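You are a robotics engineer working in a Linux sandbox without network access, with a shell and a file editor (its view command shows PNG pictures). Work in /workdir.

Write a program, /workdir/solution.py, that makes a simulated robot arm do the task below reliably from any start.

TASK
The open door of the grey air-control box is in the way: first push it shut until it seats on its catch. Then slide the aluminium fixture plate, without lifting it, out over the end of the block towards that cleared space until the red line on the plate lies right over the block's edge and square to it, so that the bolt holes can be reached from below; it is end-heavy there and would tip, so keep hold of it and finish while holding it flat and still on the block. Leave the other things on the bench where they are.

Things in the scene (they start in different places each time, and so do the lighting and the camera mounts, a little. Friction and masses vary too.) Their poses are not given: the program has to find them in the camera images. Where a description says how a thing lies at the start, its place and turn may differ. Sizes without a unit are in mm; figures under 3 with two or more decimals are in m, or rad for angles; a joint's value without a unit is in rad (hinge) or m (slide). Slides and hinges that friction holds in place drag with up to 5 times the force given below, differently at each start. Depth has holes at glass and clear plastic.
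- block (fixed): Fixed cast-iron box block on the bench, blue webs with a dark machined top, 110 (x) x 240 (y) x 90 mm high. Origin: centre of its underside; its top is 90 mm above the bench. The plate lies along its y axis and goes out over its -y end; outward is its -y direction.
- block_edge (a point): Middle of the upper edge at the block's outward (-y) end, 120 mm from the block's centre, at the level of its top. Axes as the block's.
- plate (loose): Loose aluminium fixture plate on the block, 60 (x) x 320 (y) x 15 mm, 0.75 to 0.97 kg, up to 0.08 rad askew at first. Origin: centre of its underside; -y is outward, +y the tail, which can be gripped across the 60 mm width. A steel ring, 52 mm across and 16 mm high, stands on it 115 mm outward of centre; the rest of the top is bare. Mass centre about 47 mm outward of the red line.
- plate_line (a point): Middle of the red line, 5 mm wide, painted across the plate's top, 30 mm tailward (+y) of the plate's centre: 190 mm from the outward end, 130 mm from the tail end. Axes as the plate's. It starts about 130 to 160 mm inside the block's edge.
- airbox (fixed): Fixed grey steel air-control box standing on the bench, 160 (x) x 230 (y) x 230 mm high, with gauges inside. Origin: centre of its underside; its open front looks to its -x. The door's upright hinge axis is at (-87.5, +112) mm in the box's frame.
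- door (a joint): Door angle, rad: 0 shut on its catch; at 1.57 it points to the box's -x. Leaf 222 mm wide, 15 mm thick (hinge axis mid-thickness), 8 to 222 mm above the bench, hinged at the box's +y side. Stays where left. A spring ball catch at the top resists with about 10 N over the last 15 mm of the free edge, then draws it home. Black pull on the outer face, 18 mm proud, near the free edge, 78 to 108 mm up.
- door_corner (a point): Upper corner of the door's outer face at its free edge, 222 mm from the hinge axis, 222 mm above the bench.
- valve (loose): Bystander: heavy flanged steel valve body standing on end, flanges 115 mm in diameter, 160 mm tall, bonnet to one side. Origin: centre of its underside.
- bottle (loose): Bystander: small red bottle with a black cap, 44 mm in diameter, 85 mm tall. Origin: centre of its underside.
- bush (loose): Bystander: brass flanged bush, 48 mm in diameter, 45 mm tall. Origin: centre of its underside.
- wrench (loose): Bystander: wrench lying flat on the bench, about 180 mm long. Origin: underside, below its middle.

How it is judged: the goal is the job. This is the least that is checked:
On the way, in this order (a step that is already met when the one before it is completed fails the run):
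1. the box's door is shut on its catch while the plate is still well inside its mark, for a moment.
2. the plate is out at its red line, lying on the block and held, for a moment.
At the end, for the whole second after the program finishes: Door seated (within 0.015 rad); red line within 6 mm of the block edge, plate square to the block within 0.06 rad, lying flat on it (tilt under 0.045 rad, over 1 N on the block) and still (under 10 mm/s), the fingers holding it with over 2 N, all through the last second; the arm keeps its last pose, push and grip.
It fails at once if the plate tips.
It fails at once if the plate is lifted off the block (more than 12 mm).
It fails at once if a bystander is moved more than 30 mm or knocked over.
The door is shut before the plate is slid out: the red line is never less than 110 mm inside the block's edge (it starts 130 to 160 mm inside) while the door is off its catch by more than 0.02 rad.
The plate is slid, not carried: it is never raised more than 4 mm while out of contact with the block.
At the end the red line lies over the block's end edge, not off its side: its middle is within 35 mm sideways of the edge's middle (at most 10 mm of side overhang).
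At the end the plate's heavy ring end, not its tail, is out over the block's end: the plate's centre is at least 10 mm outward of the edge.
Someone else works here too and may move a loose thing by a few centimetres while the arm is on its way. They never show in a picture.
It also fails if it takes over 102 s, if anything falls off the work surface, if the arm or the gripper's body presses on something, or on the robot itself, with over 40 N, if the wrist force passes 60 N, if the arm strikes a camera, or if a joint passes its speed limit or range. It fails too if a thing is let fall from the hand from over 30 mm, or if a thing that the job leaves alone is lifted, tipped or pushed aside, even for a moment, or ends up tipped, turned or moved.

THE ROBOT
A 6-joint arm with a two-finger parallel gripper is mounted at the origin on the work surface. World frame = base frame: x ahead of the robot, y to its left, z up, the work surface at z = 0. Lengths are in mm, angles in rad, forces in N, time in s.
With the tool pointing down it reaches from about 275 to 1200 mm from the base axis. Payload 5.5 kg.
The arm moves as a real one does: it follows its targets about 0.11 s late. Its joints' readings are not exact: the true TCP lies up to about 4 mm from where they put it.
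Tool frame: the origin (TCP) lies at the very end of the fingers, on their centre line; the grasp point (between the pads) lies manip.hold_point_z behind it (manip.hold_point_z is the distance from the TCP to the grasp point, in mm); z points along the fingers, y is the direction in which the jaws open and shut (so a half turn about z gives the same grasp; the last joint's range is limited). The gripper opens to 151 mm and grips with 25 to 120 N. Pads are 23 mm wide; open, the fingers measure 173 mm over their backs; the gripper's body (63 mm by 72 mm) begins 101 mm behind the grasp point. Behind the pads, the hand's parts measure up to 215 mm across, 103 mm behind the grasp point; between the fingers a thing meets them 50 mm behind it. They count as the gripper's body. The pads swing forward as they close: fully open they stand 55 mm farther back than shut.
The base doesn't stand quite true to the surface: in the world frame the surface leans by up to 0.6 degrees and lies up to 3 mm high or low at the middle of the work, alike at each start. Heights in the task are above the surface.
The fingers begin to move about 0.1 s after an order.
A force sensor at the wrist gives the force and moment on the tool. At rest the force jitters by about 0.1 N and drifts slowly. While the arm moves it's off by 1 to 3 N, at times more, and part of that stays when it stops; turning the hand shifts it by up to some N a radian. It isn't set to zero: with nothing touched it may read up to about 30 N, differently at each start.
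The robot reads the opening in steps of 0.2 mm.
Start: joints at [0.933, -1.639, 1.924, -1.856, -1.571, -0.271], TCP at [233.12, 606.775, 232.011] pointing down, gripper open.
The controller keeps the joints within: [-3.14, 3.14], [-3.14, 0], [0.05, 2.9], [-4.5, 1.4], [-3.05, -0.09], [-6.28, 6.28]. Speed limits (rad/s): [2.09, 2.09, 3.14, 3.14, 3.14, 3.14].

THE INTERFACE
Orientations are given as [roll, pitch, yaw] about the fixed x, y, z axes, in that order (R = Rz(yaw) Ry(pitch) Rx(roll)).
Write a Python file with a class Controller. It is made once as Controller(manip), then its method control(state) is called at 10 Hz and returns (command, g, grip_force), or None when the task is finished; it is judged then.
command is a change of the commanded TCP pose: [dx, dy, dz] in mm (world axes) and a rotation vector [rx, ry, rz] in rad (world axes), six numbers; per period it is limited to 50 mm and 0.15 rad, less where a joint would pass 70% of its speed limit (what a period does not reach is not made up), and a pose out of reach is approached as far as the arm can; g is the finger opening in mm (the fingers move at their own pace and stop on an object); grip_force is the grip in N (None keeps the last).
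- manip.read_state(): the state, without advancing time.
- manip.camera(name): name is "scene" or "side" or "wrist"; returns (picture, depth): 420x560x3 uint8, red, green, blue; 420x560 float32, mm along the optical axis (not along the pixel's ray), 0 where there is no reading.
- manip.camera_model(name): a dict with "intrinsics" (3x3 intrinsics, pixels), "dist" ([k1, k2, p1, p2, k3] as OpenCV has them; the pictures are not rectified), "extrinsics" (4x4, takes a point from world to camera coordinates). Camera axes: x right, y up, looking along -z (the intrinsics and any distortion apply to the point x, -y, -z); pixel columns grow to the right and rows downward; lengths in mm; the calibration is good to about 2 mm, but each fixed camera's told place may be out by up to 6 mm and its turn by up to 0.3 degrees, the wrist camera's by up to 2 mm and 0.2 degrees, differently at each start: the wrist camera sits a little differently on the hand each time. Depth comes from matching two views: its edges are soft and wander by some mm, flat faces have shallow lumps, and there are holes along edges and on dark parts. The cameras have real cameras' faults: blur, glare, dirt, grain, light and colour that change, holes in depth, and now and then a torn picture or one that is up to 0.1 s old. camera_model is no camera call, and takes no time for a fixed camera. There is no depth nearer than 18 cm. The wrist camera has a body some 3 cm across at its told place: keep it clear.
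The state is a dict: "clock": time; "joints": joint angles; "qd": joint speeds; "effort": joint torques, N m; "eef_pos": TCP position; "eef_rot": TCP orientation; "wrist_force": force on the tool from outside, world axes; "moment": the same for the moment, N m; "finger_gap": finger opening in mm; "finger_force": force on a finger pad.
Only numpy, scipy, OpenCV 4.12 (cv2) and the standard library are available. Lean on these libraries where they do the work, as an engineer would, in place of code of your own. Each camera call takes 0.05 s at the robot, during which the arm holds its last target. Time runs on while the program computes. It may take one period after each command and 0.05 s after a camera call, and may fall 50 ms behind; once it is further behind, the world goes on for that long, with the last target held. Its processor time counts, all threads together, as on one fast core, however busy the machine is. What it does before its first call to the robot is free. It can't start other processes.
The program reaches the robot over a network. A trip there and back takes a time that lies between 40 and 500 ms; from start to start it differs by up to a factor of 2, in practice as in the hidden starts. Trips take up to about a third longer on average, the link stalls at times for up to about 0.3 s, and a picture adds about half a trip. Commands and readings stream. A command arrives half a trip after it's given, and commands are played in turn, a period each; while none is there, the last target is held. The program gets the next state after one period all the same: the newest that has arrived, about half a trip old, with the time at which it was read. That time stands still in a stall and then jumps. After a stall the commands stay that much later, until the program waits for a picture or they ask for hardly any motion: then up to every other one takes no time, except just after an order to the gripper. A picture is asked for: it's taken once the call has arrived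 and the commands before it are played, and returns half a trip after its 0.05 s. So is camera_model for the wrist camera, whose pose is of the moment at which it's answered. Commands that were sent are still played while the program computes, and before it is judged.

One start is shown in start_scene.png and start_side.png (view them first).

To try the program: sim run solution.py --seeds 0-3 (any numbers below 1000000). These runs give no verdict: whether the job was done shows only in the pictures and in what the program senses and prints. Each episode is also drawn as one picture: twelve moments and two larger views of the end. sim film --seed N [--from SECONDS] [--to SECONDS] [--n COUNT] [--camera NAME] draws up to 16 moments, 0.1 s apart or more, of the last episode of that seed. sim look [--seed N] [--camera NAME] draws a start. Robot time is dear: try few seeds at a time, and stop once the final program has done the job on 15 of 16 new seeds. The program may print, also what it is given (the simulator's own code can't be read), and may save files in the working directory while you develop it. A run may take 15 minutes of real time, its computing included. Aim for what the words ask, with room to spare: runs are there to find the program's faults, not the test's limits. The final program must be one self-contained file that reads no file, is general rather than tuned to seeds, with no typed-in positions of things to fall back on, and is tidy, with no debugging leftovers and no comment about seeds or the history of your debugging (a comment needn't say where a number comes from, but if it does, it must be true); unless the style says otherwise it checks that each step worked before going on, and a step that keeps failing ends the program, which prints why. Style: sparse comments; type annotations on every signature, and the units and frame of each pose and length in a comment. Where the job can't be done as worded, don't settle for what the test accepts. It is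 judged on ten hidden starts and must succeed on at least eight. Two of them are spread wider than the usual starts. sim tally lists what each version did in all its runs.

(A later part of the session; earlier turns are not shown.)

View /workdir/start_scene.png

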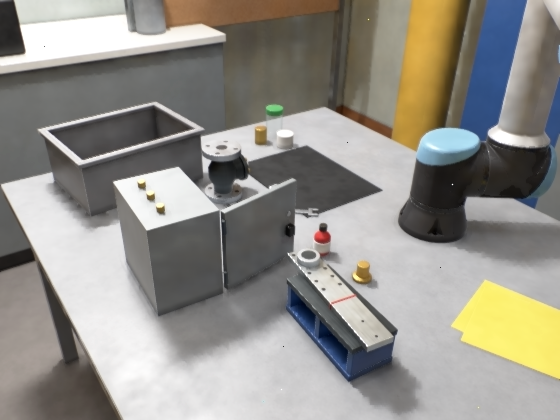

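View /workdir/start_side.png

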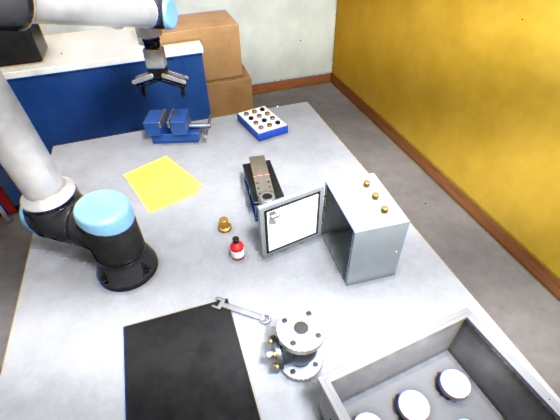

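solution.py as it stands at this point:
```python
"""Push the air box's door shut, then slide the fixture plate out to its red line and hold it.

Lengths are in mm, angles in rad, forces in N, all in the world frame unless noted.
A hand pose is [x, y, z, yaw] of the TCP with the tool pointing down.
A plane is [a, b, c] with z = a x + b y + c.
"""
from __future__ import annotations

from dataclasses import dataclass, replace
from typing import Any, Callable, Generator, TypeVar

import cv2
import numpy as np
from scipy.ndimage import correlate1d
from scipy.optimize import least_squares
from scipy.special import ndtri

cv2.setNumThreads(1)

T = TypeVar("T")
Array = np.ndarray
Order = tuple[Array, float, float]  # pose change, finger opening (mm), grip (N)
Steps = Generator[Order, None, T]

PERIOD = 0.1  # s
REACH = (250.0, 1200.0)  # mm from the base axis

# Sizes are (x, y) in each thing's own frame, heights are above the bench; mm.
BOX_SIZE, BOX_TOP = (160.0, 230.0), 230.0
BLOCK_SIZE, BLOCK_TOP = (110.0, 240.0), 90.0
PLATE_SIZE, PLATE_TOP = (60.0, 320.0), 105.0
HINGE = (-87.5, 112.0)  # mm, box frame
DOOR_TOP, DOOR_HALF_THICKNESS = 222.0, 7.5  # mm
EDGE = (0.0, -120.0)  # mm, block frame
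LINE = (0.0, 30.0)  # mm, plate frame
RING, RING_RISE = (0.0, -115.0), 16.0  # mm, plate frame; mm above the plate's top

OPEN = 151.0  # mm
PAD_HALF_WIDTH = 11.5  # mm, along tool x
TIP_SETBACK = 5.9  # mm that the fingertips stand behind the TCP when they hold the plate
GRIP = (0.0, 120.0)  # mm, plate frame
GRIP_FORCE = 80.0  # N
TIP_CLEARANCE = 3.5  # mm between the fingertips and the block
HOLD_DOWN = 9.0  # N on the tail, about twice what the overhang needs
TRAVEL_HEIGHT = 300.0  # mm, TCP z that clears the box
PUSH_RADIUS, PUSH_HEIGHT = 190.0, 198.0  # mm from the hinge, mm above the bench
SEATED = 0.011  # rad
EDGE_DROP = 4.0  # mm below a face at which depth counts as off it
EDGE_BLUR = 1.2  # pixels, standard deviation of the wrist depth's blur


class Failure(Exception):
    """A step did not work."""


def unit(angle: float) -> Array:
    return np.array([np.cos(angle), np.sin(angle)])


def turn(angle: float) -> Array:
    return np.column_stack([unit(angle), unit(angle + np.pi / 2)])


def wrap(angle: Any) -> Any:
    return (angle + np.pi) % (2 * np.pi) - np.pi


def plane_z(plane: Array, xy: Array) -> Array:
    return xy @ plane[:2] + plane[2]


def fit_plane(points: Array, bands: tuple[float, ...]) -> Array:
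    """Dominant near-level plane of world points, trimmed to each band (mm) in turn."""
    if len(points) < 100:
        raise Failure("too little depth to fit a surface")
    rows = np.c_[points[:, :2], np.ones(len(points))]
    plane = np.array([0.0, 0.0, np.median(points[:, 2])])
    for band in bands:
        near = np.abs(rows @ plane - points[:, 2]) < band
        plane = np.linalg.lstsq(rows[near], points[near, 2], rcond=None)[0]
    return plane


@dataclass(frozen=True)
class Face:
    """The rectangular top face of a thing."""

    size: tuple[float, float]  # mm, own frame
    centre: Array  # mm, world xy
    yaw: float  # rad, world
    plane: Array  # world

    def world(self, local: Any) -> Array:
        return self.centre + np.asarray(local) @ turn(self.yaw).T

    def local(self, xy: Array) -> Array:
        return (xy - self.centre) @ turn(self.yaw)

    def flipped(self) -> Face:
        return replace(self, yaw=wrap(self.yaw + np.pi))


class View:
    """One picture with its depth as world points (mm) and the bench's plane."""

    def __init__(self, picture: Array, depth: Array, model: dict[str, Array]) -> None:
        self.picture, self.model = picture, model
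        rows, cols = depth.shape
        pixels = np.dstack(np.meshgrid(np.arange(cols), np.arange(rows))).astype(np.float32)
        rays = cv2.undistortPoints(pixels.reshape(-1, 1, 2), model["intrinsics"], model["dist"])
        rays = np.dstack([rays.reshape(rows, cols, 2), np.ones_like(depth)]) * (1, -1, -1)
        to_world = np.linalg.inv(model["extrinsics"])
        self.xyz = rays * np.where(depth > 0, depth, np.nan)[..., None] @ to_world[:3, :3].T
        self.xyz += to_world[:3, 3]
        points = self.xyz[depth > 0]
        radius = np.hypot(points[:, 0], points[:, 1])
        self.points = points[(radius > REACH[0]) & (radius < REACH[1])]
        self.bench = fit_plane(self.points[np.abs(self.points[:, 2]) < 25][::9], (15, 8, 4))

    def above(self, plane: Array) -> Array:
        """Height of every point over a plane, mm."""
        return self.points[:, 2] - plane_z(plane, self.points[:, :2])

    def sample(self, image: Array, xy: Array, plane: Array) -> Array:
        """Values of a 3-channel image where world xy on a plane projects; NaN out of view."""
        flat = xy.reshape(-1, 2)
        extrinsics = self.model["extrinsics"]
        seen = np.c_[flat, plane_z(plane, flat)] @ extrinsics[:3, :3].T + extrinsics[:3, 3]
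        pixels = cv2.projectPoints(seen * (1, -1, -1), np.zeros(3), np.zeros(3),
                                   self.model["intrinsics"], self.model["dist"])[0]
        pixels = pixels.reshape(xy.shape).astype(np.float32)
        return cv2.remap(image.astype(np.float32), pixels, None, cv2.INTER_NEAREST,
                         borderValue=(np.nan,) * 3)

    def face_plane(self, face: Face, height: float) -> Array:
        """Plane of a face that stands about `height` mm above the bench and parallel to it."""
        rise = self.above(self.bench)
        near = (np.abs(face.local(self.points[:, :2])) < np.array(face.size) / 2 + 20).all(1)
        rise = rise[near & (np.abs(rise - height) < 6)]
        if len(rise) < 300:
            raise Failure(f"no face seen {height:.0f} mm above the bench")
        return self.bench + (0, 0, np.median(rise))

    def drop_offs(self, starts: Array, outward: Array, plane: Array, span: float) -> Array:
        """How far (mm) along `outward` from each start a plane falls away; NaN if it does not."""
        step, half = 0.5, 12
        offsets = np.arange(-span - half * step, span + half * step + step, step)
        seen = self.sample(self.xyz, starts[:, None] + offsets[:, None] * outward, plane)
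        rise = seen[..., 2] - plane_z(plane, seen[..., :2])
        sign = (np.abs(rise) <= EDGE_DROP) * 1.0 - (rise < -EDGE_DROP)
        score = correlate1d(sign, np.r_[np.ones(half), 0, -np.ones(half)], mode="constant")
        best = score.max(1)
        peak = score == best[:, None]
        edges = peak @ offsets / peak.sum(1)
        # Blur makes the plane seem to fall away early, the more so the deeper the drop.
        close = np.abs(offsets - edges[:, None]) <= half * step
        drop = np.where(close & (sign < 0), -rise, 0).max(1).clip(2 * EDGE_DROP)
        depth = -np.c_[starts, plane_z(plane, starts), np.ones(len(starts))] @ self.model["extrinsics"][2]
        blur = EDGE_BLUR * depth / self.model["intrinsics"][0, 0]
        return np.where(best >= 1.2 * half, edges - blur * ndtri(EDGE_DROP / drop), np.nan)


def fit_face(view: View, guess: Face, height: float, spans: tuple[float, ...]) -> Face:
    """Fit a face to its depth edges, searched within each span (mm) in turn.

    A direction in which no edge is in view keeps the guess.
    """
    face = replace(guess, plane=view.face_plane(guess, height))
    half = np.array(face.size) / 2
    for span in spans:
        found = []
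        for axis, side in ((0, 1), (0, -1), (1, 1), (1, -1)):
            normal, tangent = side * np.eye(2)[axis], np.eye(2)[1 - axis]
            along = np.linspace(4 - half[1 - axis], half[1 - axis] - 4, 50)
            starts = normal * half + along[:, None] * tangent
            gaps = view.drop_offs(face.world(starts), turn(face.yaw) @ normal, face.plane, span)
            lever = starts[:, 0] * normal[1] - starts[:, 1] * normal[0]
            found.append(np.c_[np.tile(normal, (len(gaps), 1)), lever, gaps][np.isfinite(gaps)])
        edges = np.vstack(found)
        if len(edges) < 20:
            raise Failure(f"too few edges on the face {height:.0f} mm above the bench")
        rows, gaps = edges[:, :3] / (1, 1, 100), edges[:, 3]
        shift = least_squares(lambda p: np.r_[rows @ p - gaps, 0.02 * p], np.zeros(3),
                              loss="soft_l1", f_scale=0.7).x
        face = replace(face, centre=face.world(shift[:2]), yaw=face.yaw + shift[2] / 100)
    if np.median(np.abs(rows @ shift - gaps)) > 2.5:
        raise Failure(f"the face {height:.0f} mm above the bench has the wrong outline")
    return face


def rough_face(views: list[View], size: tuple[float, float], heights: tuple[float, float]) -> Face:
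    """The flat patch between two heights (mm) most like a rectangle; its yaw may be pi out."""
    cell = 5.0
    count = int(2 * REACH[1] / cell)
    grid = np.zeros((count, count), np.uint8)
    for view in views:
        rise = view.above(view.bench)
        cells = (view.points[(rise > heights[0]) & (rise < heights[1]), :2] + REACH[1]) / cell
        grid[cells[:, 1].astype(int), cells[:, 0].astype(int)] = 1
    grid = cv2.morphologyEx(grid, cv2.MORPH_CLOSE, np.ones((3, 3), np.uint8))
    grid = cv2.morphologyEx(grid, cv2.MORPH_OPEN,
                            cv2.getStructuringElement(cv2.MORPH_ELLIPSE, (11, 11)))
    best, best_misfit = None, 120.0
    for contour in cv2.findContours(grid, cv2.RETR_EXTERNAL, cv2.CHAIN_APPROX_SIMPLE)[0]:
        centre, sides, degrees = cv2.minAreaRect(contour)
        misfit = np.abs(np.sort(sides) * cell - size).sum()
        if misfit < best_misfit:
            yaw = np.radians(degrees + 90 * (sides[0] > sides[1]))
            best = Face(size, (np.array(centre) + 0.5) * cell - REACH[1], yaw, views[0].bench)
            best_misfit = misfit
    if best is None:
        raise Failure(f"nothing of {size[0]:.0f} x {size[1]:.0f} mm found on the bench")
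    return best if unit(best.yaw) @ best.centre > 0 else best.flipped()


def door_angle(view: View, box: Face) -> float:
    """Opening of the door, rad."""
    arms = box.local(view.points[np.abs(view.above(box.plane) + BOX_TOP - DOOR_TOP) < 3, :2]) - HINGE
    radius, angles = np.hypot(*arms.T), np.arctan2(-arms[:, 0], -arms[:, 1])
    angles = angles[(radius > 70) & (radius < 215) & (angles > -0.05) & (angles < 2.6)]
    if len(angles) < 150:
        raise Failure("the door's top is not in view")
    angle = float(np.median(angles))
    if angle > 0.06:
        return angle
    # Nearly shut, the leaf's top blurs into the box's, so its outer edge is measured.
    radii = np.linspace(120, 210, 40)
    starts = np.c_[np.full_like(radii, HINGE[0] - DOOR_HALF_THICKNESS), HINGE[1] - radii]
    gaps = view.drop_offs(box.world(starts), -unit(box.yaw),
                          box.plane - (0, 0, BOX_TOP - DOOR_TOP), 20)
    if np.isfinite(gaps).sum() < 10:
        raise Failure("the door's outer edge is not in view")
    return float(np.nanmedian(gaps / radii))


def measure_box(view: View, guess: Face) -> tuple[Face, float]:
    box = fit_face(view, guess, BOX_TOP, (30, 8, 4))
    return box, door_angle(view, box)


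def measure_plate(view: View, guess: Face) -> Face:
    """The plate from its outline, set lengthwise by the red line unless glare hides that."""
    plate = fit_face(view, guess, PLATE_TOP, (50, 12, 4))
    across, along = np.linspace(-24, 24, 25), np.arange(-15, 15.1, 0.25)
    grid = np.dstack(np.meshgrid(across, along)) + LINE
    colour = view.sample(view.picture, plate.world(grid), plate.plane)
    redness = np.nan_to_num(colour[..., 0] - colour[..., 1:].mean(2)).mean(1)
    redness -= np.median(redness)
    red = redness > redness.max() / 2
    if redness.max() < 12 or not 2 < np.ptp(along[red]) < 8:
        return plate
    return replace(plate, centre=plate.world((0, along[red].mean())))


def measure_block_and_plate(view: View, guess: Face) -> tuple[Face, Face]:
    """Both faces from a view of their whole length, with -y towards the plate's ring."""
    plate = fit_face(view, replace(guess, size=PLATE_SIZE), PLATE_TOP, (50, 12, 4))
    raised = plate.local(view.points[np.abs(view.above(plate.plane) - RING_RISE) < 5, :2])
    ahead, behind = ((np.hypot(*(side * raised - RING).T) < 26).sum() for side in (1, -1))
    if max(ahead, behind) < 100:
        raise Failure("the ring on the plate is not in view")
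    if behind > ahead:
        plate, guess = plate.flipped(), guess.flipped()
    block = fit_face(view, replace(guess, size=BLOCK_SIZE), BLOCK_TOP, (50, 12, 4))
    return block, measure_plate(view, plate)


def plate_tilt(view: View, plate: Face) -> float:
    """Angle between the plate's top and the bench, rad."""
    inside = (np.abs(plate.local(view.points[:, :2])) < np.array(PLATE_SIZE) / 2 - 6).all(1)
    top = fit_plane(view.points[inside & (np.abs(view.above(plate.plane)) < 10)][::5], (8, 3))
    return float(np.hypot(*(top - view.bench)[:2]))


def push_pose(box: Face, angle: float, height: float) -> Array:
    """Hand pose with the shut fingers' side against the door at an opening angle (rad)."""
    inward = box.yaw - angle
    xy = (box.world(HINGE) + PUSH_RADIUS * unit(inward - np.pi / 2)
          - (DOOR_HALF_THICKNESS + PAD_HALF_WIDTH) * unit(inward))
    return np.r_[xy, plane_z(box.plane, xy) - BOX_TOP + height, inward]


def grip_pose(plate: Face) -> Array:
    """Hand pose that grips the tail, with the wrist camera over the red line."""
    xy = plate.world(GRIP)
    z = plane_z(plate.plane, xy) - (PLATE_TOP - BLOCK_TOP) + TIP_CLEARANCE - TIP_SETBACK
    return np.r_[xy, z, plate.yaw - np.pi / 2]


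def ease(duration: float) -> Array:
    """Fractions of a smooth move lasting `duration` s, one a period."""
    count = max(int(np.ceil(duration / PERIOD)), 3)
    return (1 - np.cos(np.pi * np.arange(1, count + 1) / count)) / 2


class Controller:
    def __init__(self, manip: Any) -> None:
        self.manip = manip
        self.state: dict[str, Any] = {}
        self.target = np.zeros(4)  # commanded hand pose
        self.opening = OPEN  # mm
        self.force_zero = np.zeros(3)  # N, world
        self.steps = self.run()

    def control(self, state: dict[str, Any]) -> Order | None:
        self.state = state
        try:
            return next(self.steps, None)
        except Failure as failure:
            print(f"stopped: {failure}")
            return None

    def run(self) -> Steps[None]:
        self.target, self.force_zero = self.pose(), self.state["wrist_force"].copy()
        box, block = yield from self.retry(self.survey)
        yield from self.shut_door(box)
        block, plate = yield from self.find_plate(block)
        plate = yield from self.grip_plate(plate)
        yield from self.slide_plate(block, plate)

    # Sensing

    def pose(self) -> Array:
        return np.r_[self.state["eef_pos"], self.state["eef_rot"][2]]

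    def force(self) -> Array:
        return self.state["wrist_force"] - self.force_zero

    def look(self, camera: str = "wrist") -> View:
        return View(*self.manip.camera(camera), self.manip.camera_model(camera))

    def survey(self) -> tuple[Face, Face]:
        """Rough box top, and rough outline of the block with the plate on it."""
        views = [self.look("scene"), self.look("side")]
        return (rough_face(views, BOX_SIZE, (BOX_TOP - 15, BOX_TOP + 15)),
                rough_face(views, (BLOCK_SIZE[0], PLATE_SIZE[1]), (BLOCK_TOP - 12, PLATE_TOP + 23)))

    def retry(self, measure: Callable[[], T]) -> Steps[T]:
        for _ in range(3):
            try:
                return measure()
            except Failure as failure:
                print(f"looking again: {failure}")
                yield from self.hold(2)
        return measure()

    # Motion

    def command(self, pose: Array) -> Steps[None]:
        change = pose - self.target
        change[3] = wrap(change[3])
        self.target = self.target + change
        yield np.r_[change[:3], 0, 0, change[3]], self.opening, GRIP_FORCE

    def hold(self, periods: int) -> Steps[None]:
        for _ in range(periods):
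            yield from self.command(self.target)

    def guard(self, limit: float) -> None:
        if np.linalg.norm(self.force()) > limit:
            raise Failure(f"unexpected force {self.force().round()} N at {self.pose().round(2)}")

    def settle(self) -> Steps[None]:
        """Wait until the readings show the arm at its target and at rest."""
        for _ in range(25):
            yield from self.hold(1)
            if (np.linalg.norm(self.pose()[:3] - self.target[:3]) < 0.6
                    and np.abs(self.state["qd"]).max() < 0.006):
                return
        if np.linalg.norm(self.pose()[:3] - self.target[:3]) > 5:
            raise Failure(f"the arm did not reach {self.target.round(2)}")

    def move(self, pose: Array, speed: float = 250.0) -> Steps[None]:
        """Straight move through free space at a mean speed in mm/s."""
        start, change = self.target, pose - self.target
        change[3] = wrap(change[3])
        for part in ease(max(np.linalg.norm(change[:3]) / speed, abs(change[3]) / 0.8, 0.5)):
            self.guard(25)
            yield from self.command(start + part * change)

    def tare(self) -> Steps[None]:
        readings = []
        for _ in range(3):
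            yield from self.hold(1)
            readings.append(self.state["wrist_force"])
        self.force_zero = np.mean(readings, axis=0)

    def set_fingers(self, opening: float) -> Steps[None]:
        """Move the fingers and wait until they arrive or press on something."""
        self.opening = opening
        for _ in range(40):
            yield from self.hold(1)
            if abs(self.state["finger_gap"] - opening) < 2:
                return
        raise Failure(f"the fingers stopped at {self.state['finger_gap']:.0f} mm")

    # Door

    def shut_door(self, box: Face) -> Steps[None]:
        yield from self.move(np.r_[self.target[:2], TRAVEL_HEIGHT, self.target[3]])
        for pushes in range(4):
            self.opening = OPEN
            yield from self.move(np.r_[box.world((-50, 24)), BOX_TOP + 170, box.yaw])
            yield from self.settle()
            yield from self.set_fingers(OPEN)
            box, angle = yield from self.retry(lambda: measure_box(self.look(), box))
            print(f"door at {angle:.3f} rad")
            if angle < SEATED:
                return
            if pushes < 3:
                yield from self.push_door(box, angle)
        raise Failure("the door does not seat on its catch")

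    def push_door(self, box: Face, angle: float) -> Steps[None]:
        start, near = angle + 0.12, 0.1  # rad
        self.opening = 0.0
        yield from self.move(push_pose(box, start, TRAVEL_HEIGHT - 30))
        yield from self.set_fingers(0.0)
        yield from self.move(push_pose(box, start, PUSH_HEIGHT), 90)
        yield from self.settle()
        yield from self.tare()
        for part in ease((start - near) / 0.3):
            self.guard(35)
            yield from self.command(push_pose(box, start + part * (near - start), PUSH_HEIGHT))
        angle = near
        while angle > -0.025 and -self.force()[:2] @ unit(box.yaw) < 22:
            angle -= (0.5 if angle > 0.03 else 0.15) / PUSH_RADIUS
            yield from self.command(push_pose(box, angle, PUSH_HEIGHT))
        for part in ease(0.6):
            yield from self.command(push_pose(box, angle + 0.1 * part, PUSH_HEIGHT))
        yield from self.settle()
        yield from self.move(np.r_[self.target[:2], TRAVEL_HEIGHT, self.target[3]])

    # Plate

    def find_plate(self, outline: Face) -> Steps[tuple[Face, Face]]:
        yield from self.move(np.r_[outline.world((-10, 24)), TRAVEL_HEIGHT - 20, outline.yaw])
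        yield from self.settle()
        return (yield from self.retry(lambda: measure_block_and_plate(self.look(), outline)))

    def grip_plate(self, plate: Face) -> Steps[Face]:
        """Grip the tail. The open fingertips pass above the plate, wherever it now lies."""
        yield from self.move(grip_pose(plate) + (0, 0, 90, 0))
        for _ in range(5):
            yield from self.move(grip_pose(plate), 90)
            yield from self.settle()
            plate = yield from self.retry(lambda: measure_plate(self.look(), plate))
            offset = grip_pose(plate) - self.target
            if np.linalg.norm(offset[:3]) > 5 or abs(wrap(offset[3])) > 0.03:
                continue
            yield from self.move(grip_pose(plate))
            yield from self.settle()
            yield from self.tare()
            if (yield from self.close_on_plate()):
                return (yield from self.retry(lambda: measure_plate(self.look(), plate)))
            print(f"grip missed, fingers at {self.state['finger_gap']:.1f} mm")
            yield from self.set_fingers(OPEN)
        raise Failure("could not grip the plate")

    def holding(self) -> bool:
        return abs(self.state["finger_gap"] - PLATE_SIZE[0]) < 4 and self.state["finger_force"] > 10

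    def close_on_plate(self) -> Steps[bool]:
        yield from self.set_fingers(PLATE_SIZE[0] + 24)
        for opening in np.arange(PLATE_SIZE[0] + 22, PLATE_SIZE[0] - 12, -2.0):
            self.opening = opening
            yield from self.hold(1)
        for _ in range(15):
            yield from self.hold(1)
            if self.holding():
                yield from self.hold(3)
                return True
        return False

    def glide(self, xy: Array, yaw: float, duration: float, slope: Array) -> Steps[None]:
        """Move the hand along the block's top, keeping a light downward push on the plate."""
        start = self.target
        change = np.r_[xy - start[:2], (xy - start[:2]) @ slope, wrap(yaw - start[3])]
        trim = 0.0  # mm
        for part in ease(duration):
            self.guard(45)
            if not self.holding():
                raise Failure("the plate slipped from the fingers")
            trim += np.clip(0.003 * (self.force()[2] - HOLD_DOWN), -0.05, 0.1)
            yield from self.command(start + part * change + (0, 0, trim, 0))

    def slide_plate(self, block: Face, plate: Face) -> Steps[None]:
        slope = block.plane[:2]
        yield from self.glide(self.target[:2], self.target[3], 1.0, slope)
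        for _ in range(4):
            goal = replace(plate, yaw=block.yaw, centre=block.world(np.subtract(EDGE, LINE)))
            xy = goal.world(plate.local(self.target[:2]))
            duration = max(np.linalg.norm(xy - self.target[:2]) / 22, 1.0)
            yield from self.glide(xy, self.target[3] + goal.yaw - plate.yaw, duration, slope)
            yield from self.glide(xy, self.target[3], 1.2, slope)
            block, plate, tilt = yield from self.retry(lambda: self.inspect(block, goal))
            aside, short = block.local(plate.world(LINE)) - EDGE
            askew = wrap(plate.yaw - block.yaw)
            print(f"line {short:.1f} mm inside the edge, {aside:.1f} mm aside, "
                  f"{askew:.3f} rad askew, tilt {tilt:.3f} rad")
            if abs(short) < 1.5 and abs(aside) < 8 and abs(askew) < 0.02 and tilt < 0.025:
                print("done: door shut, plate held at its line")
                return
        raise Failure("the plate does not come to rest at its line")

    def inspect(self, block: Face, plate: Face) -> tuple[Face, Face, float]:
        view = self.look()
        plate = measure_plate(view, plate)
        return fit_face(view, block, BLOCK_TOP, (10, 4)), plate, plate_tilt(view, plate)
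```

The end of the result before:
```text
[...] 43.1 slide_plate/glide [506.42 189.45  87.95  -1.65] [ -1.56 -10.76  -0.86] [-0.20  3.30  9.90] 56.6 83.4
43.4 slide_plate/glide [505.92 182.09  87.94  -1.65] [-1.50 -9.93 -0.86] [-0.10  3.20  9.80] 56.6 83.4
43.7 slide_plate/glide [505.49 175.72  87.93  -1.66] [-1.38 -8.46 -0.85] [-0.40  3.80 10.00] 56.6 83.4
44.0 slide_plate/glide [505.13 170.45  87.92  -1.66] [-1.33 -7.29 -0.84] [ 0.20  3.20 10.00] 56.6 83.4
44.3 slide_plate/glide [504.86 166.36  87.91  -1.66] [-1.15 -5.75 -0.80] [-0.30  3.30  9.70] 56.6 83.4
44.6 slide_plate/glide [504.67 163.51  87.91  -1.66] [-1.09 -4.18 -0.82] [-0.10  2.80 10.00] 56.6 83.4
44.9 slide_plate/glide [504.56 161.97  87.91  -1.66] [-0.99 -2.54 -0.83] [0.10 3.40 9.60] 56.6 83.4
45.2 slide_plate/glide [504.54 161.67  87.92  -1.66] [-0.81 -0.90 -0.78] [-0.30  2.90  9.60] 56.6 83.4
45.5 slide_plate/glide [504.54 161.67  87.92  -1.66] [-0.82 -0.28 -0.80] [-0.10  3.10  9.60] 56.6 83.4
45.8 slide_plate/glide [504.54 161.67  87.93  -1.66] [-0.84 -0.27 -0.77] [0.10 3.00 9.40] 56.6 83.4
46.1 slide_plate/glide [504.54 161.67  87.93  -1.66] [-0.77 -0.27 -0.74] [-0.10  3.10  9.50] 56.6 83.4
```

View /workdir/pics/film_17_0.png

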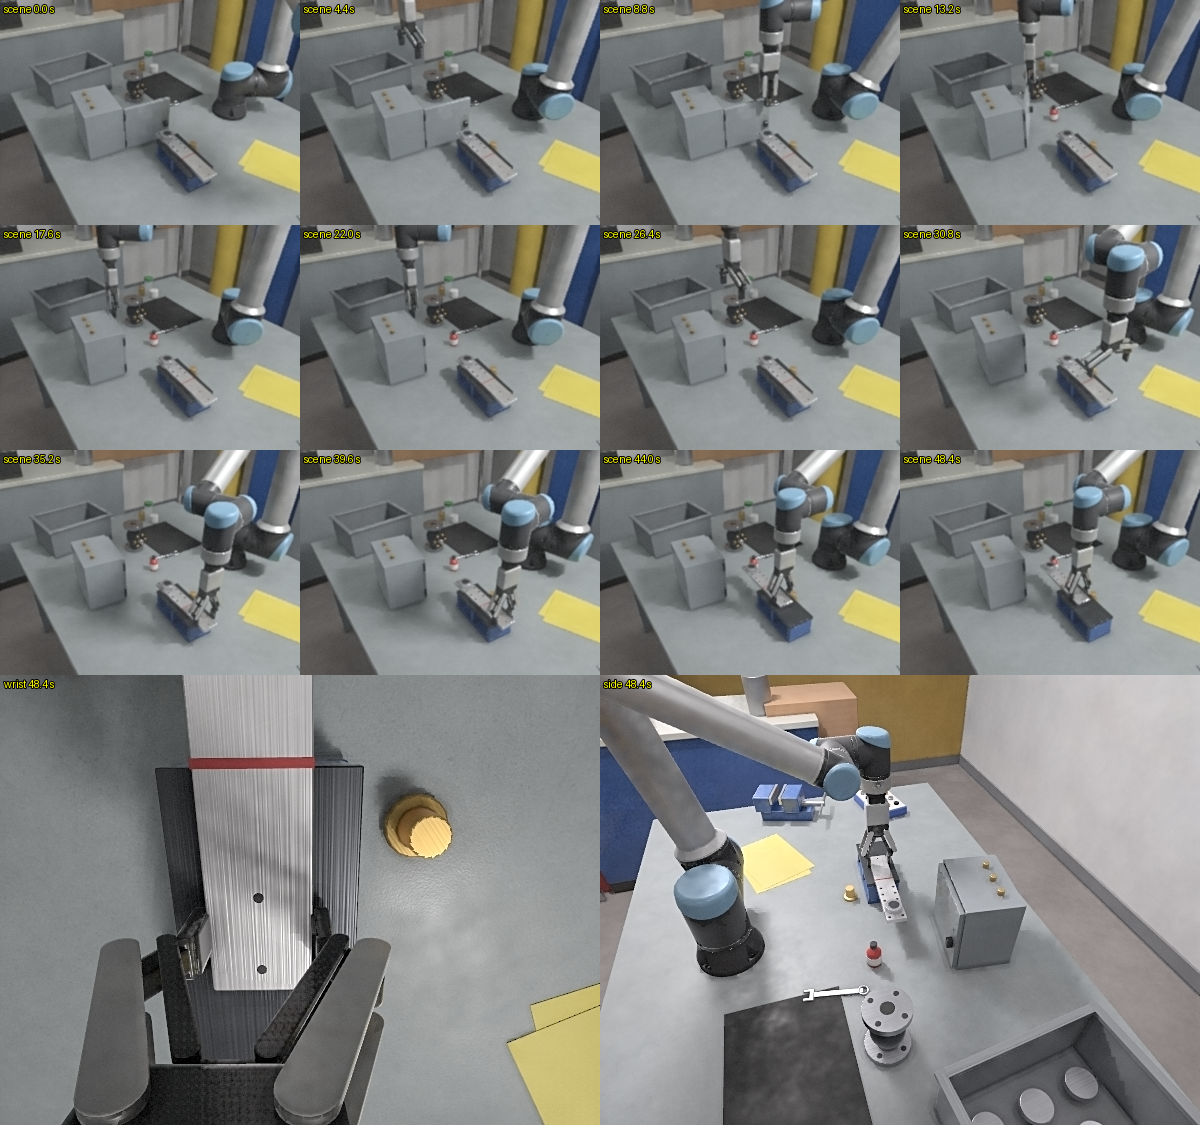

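```bash
cd /workdir; python3 - <<'E'
s=open('solution.py').read()
def rep(a,b):
    global s
    assert s.count(a)==1,a
    s=s.replace(a,b)
rep("GRIP_FORCE = 80.0","GRIP_FORCE = 65.0")
rep('''        return abs(self.state["finger_gap"] - PLATE_SIZE[0]) < 4 and self.state["finger_force"] > 10
''','''        """The reading is a few mm under the plate's width when the fingers are loaded."""
        return -7 < self.state["finger_gap"] - PLATE_SIZE[0] < 3 and self.state["finger_force"] > 10
''')
rep('''        angle = near
        while angle > -0.025 and -self.force()[:2] @ unit(box.yaw) < 22:
            angle -= (0.5 if angle > 0.03 else 0.15) / PUSH_RADIUS
            yield from self.command(push_pose(box, angle, PUSH_HEIGHT))
''','''        yield from self.settle()
        yield from self.tare()
        # Creep through the catch, which may take more force than it takes to feel the frame.
        angle = near
        while angle > -0.03 and -self.force()[:2] @ unit(box.yaw) < (24 if angle > 0.01 else 9):
            angle -= (0.5 if angle > 0.02 else 0.12) / PUSH_RADIUS
            yield from self.command(push_pose(box, angle, PUSH_HEIGHT))
''')
rep("angle + 0.12, 0.1  # rad","angle + 0.13, 0.11  # rad")
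rep("abs(change[3]) / 0.8","abs(change[3]) / 0.7")
rep("Move the fingers and wait until they arrive or press on something.","Move the fingers through free space to an opening in mm.")
rep('''    grid = cv2.morphologyEx(grid, cv2.MORPH_OPEN,''','''    contours = cv2.findContours(grid, cv2.RETR_LIST, cv2.CHAIN_APPROX_SIMPLE)[0]
    glare_holes = [c for c in contours if cv2.contourArea(c) * cell**2 < size[0] * size[1] / 4]
    cv2.fillPoly(grid, glare_holes, 1)
    grid = cv2.morphologyEx(grid, cv2.MORPH_OPEN,''')
rep("plate = yield from self.grip_plate(plate)","yield from self.grip_plate(plate)" ) if 0 else None
rep('''                return (yield from self.retry(lambda: measure_plate(self.look(), plate)))
''','''                return plate
''')
rep('''        yield from self.glide(self.target[:2], self.target[3], 1.0, slope)
        for _ in range(4):
''','''        yield from self.glide(self.target[:2], self.target[3], 1.0, slope)
        block, plate, _ = yield from self.retry(lambda: self.inspect(block, plate))
        for _ in range(4):
''')
rep("BLOCK_TOP, (10, 4))","BLOCK_TOP, (14, 4))")
rep('''            if np.linalg.norm(offset[:3]) > 5 or abs(wrap(offset[3])) > 0.03:
''','''            if np.linalg.norm(offset[:3]) > 7 or abs(wrap(offset[3])) > 0.03:
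                print(f"the plate is {np.linalg.norm(offset[:2]):.0f} mm from where it was, following it")
''')
open('solution.py','w').write(s)
E
python3 a.py | tail -12; cat solution.py dbg_tail.py > dbg.py; sim run dbg.py --seeds 1-4,8,11
cat > fin.py <<'E'
import sys,cv2,numpy as np
ims=[cv2.imread(f)[675:] for f in sys.argv[1:]]
ims=[cv2.resize(i,None,fx=.8,fy=.8,interpolation=cv2.INTER_AREA) for i in ims]
if len(ims)%2: ims.append(ims[0]*0)
cv2.imwrite('a.png',np.vstack([np.hstack(ims[i:i+2]) for i in range(0,len(ims),2)]))
E
python3 fin.py pics/film_18_*
```

View /workdir/a.png

```text
[ 707.98 -165.45] -0.1 [498.46 197.43] -0.08
[ 715. -205.] 0.0 [475.  152.5] 0.0
[ 698.07 -156.19] -0.09 [491.28 212.81] -0.08
[ 726.14 -199.01] -0.07 [507.59 177.28] -0.09
[750.79 -79.96] 0.05 [497.88 267.52] 0.05
[717.07 -85.54] -0.08 [496.2 289.8] -0.03
[ 733.6  -139.24] 0.03 [506.82 222.78] -0.03
[ 725. -130.] 0.0 [510.47 217.37] -0.02
[ 726.59 -103.5 ] -0.03 [487.5 240. ] 0.0
[ 710.  -237.5] 0.0 [470.  117.5] 0.0
[ 727.5 -177.5] 0.0 [514.58 167.38] -0.06
[ 682.48 -225.26] -0.07 [466.06 160.25] -0.06
seed 1: ran (47.74 s, 0.64 s of it while the program computed)
  peaks (forces smoothed over 0.04 s; joint_speed as a share of its limit): {'wrist_N': 18.14, 'joint_speed': 0.37}
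  printed:
    door at 1.324 rad
    door at -0.004 rad
    line -0.0 mm inside the edge, 0.4 mm aside, -0.002 rad askew, tilt 0.003 rad
    done: door shut, plate held at its line
    /workdir/data/r_1799217559.502.pkl Fend [-0.3  2.5  8.6] finger 57.36 67.6
seed 2: ran (47.23 s, 0.62 s of it while the program computed)
  peaks (forces smoothed over 0.04 s; joint_speed as a share of its limit): {'wrist_N': 14.26, 'joint_speed': 0.37}
  printed:
    door at 1.368 rad
    door at 0.000 rad
    line 0.6 mm inside the edge, -0.1 mm aside, -0.001 rad askew, tilt 0.002 rad
    done: door shut, plate held at its line
    /workdir/data/r_1799217559.947.pkl Fend [-0.4  3.3  8. ] finger 57.36 67.9
seed 3: ran (45.71 s, 0.56 s of it while the program computed)
  peaks (forces smoothed over 0.04 s; joint_speed as a share of its limit): {'wrist_N': 15.44, 'joint_speed': 0.38}
  printed:
    door at 1.363 rad
    door at -0.003 rad
    line -0.8 mm inside the edge, 0.8 mm aside, 0.001 rad askew, tilt 0.004 rad
    done: door shut, plate held at its line
    /workdir/data/r_1799217558.296.pkl Fend [-0.4  3.   9. ] finger 57.36 67.2
seed 4: ran (45.4 s, 0.64 s of it while the program computed)
  peaks (forces smoothed over 0.04 s; joint_speed as a share of its limit): {'wrist_N': 15.67, 'joint_speed': 0.36}
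  printed:
    door at 1.355 rad
    door at 0.000 rad
    line -0.4 mm inside the edge, 0.4 mm aside, 0.002 rad askew, tilt 0.001 rad
    done: door shut, plate held at its line
    /workdir/data/r_1799217557.673.pkl Fend [0.2 3.6 8.7] finger 57.36 67.4
seed 8: ran (45.87 s, 0.49 s of it while the program computed)
  peaks (forces smoothed over 0.04 s; joint_speed as a share of its limit): {'wrist_N': 16.82, 'joint_speed': 0.37}
  printed:
    door at 1.255 rad
    door at -0.005 rad
    line 0.2 mm inside the edge, 0.7 mm aside, 0.001 rad askew, tilt 0.002 rad
    done: door shut, plate held at its line
    /workdir/data/r_1799217591.302.pkl Fend [-0.8  2.6  7.7] finger 57.36 67.9
seed 11: ran (49.31 s, 0.49 s of it while the program computed)
  peaks (forces smoothed over 0.04 s; joint_speed as a share of its limit): {'wrist_N': 15.16, 'joint_speed': 0.39}
  printed:
    door at 1.468 rad
    door at -0.003 rad
    line 0.6 mm inside the edge, 1.3 mm aside, 0.002 rad askew, tilt 0.002 rad
    done: door shut, plate held at its line
    /workdir/data/r_1799217594.278.pkl Fend [-0.7  2.4  7.5] finger 57.36 68.0
seed 1 drawn, picture: /workdir/pics/film_23_1.png
seed 2 drawn, picture: /workdir/pics/film_23_2.png
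seed 3 drawn, picture: /workdir/pics/film_23_3.png
seed 4 drawn, picture: /workdir/pics/film_23_4.png
seed 8 drawn, picture: /workdir/pics/film_23_8.png
seed 11 drawn, picture: /workdir/pics/film_23_11.png
6 run
[ WARN:0@0.006] global loadsave.cpp:275 findDecoder imread_('pics/film_18_*'): can't open/read file: check file path/integrity
Traceback (most recent call last):
  File "/workdir/fin.py", line 2, in <module>
    ims=[cv2.imread(f)[675:] for f in sys.argv[1:]]
         ~~~~~~~~~~~~~^^^^^^
TypeError: 'NoneType' object is not subscriptable
```

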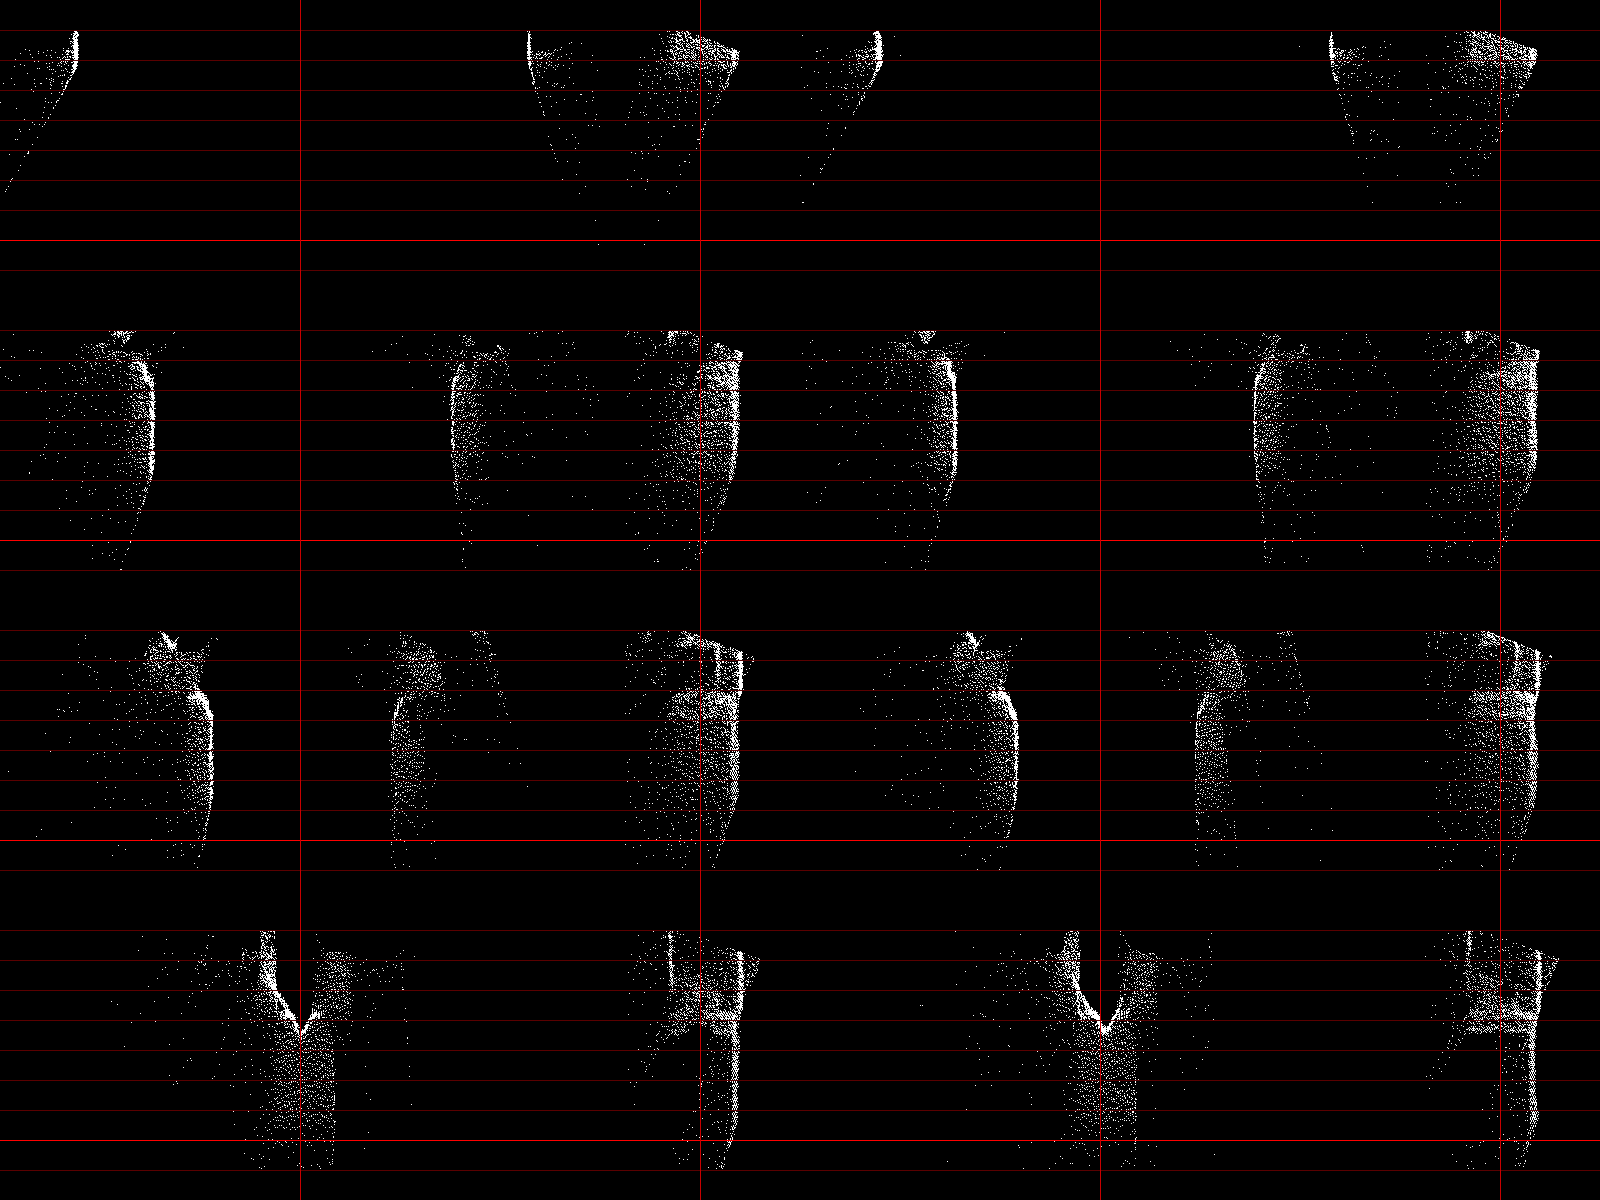

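```bash
cd /workdir; python3 fin.py pics/film_23_*; cat > b.py <<'E'
from solution import *
import pickle,glob
np.set_printoptions(precision=1,suppress=True,linewidth=170)
for f in sorted(glob.glob('data/r_*')):
    L,V=pickle.load(open(f,'rb'))
    g=[l for l in L if 'glide' in l[1]];F=np.array([l[4] for l in g]);c=[l for l in L if 'close_on' in l[1]]
    d=[l for l in L if l[1].endswith('push_door')]
    print('glideFz',F[:,2].min().round(1),F[:,2].max().round(1),'close',c[-1][4],'Fz before grip',max(l[4][2] for l in c if l[6]<1).round(1),'dz',round(g[-1][3][2]-g[0][3][2],2),'door max',max(np.linalg.norm(l[4]) for l in d).round(1),'dt',np.diff([l[0] for l in L]).max())
E
python3 b.py
```

View /workdir/a.png

```text
glideFz 8.8 13.9 close [-2.3 -1.  14.1] Fz before grip 1.0 dz -0.41 door max 34.0 dt 0.758300000000002
glideFz 7.2 11.7 close [-2.1 -0.8 11.9] Fz before grip 0.7 dz -0.34 door max 13.6 dt 0.5833
glideFz 8.3 11.4 close [-1.3 -0.1 11.1] Fz before grip 0.4 dz -0.49 door max 13.1 dt 0.5832999999999977
glideFz 6.9 9.9 close [-1.4 -0.4  9.8] Fz before grip 0.5 dz -0.5 door max 16.3 dt 0.8083
glideFz 5.5 12.0 close [-2.3 -1.1 12. ] Fz before grip 0.8 dz -0.39 door max 13.4 dt 0.625
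glideFz 5.1 10.5 close [-1.7 -0.8 10.5] Fz before grip 0.6 dz -0.45 door max 16.3 dt 0.6667000000000023
glideFz 4.5 11.7 close [-1.8 -0.5 11.3] Fz before grip 0.6 dz -0.36 door max 14.2 dt 0.6834000000000024
```

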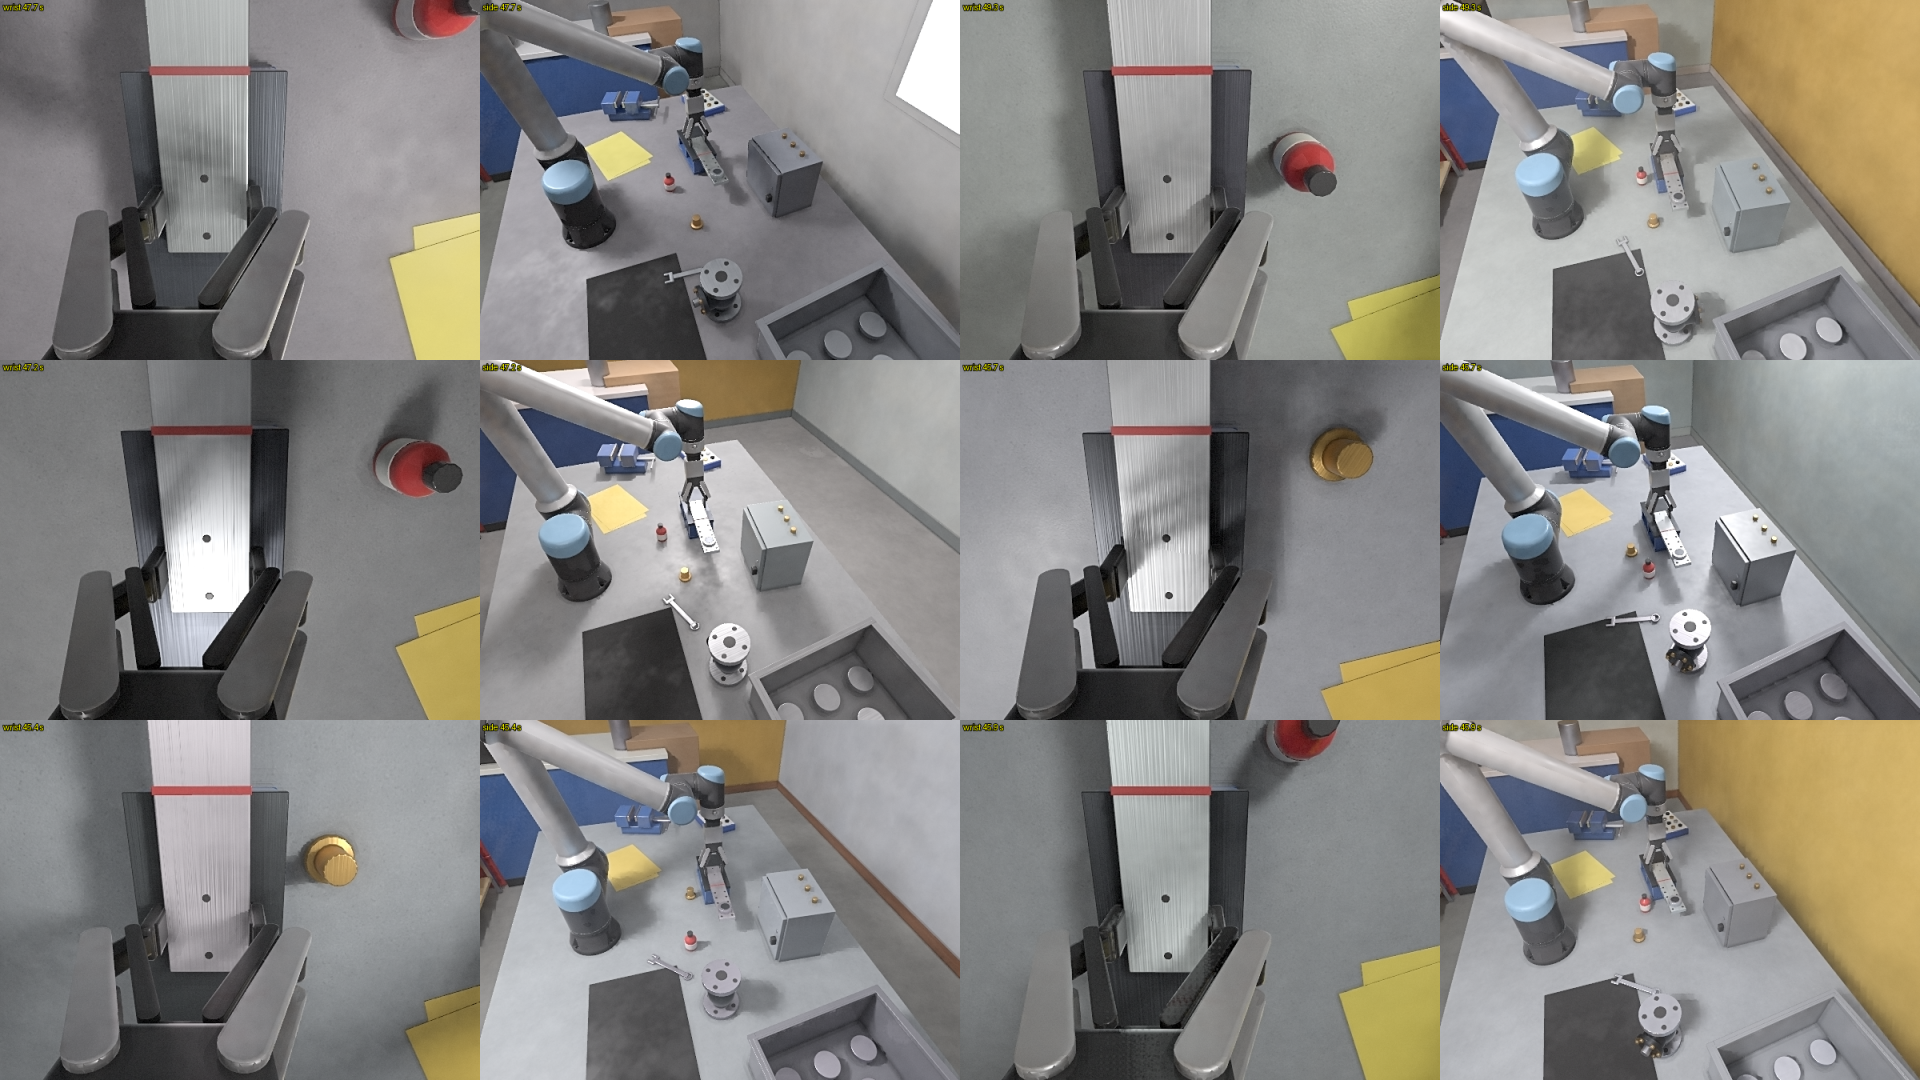

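```bash
cd /workdir; python3 - <<'E'
s=open('solution.py').read()
def rep(a,b):
    global s
    assert s.count(a)==1,a
    s=s.replace(a,b)
rep('''        yield from self.set_fingers(PLATE_SIZE[0] + 24)
        for opening in np.arange(PLATE_SIZE[0] + 22, PLATE_SIZE[0] - 12, -2.0):
            self.opening = opening
''','''        """Close slowly from where the tips come level with the plate, in case one lands on it."""
        yield from self.set_fingers(PLATE_SIZE[0] + 44)
        for opening in np.arange(PLATE_SIZE[0] + 42, PLATE_SIZE[0] - 12, -2.0):
            if self.force()[2] > 12 and self.state["finger_gap"] > PLATE_SIZE[0] + 4:
                return False
            self.opening = float(opening)
''')
rep('''        depth = -np.c_[starts, plane_z(plane, starts), np.ones(len(starts))] @ self.model["extrinsics"][2]
        blur = EDGE_BLUR * depth / self.model["intrinsics"][0, 0]
''','''        blur = EDGE_BLUR * self.to_camera(starts, plane)[:, 2] / self.model["intrinsics"][0, 0]
''')
rep('''        flat = xy.reshape(-1, 2)
        extrinsics = self.model["extrinsics"]
        seen = np.c_[flat, plane_z(plane, flat)] @ extrinsics[:3, :3].T + extrinsics[:3, 3]
        pixels = cv2.projectPoints(seen * (1, -1, -1), np.zeros(3), np.zeros(3),
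''','''        seen = self.to_camera(xy.reshape(-1, 2), plane)
        pixels = cv2.projectPoints(seen, np.zeros(3), np.zeros(3),
''')
rep('''    def sample(self''','''    def to_camera(self, xy: Array, plane: Array) -> Array:
        """World xy on a plane as points in OpenCV's camera frame, mm."""
        extrinsics = self.model["extrinsics"]
        points = np.c_[xy, plane_z(plane, xy)]
        return (points @ extrinsics[:3, :3].T + extrinsics[:3, 3]) * (1, -1, -1)

    def sample(self''')
rep('''    arms = box.local(view.points[np.abs(view.above(box.plane) + BOX_TOP - DOOR_TOP) < 3, :2]) - HINGE
''','''    top = box.plane - (0, 0, BOX_TOP - DOOR_TOP)
    arms = box.local(view.points[np.abs(view.above(top)) < 3, :2]) - HINGE
''')
rep('''-unit(box.yaw),
                          box.plane - (0, 0, BOX_TOP - DOOR_TOP), 20)''','''-unit(box.yaw), top, 20)''')
rep('''print(f"the plate is {np.linalg.norm(offset[:2]):.0f} mm from where it was, following it")''','''print(f"following the plate, now {np.linalg.norm(offset[:2]):.0f} mm away")''')
rep('''Hand pose with the shut fingers' side against the door at an opening angle (rad).''','''Hand pose with the shut fingers against the door at `angle`, `height` mm above the bench.''')
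rep('''Move the hand along the block's top, keeping a light downward push on the plate."""''','''Move the hand to world xy and yaw in `duration` s, pressing the plate lightly down.

        `slope` is the block top's rise per mm of world x and y.
        """''')
open('solution.py','w').write(s)
E
cat solution.py dbg_tail.py > dbg.py; cp dbg.py inj.py; cat >> inj.py <<'E'
_D=Controller
class Controller(_D):
    n=0
    def push_door(s,box,angle):
        s.n+=1
        if s.n==1: box=replace(box,centre=box.world((-19,0)))
        if s.n==1: angle+=0.02
        yield from super().push_door(box,angle)
    def grip_plate(s,plate):
        return (yield from super().grip_plate(replace(plate,centre=plate.world((24,-22)),yaw=plate.yaw+0.08)))
E
sim run inj.py --seeds 5,6
```

```text
seed 5: ran (66.68 s, 0.58 s of it while the program computed)
  peaks (forces smoothed over 0.04 s; joint_speed as a share of its limit): {'wrist_N': 15.38, 'joint_speed': 0.36}
  printed:
    door at 1.375 rad
    door at 0.052 rad
    door at 0.000 rad
    following the plate, now 29 mm away
    line 0.2 mm inside the edge, 0.3 mm aside, 0.001 rad askew, tilt 0.001 rad
    done: door shut, plate held at its line
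    /workdir/data/r_1799217698.044.pkl Fend [-0.1  2.5  8.3] finger 57.599000000000004 67.5
seed 6: ran (65.05 s, 0.63 s of it while the program computed)
  peaks (forces smoothed over 0.04 s; joint_speed as a share of its limit): {'wrist_N': 14.28, 'joint_speed': 0.36}
  printed:
    door at 1.193 rad
    door at 0.061 rad
    door at 0.000 rad
    following the plate, now 29 mm away
    line 0.5 mm inside the edge, 1.0 mm aside, -0.001 rad askew, tilt 0.002 rad
    done: door shut, plate held at its line
    /workdir/data/r_1799217697.459.pkl Fend [0.1 3.1 8.5] finger 57.36 67.4
seed 5 drawn, picture: /workdir/pics/film_25_5.png
seed 6 drawn, picture: /workdir/pics/film_25_6.png
2 run
```

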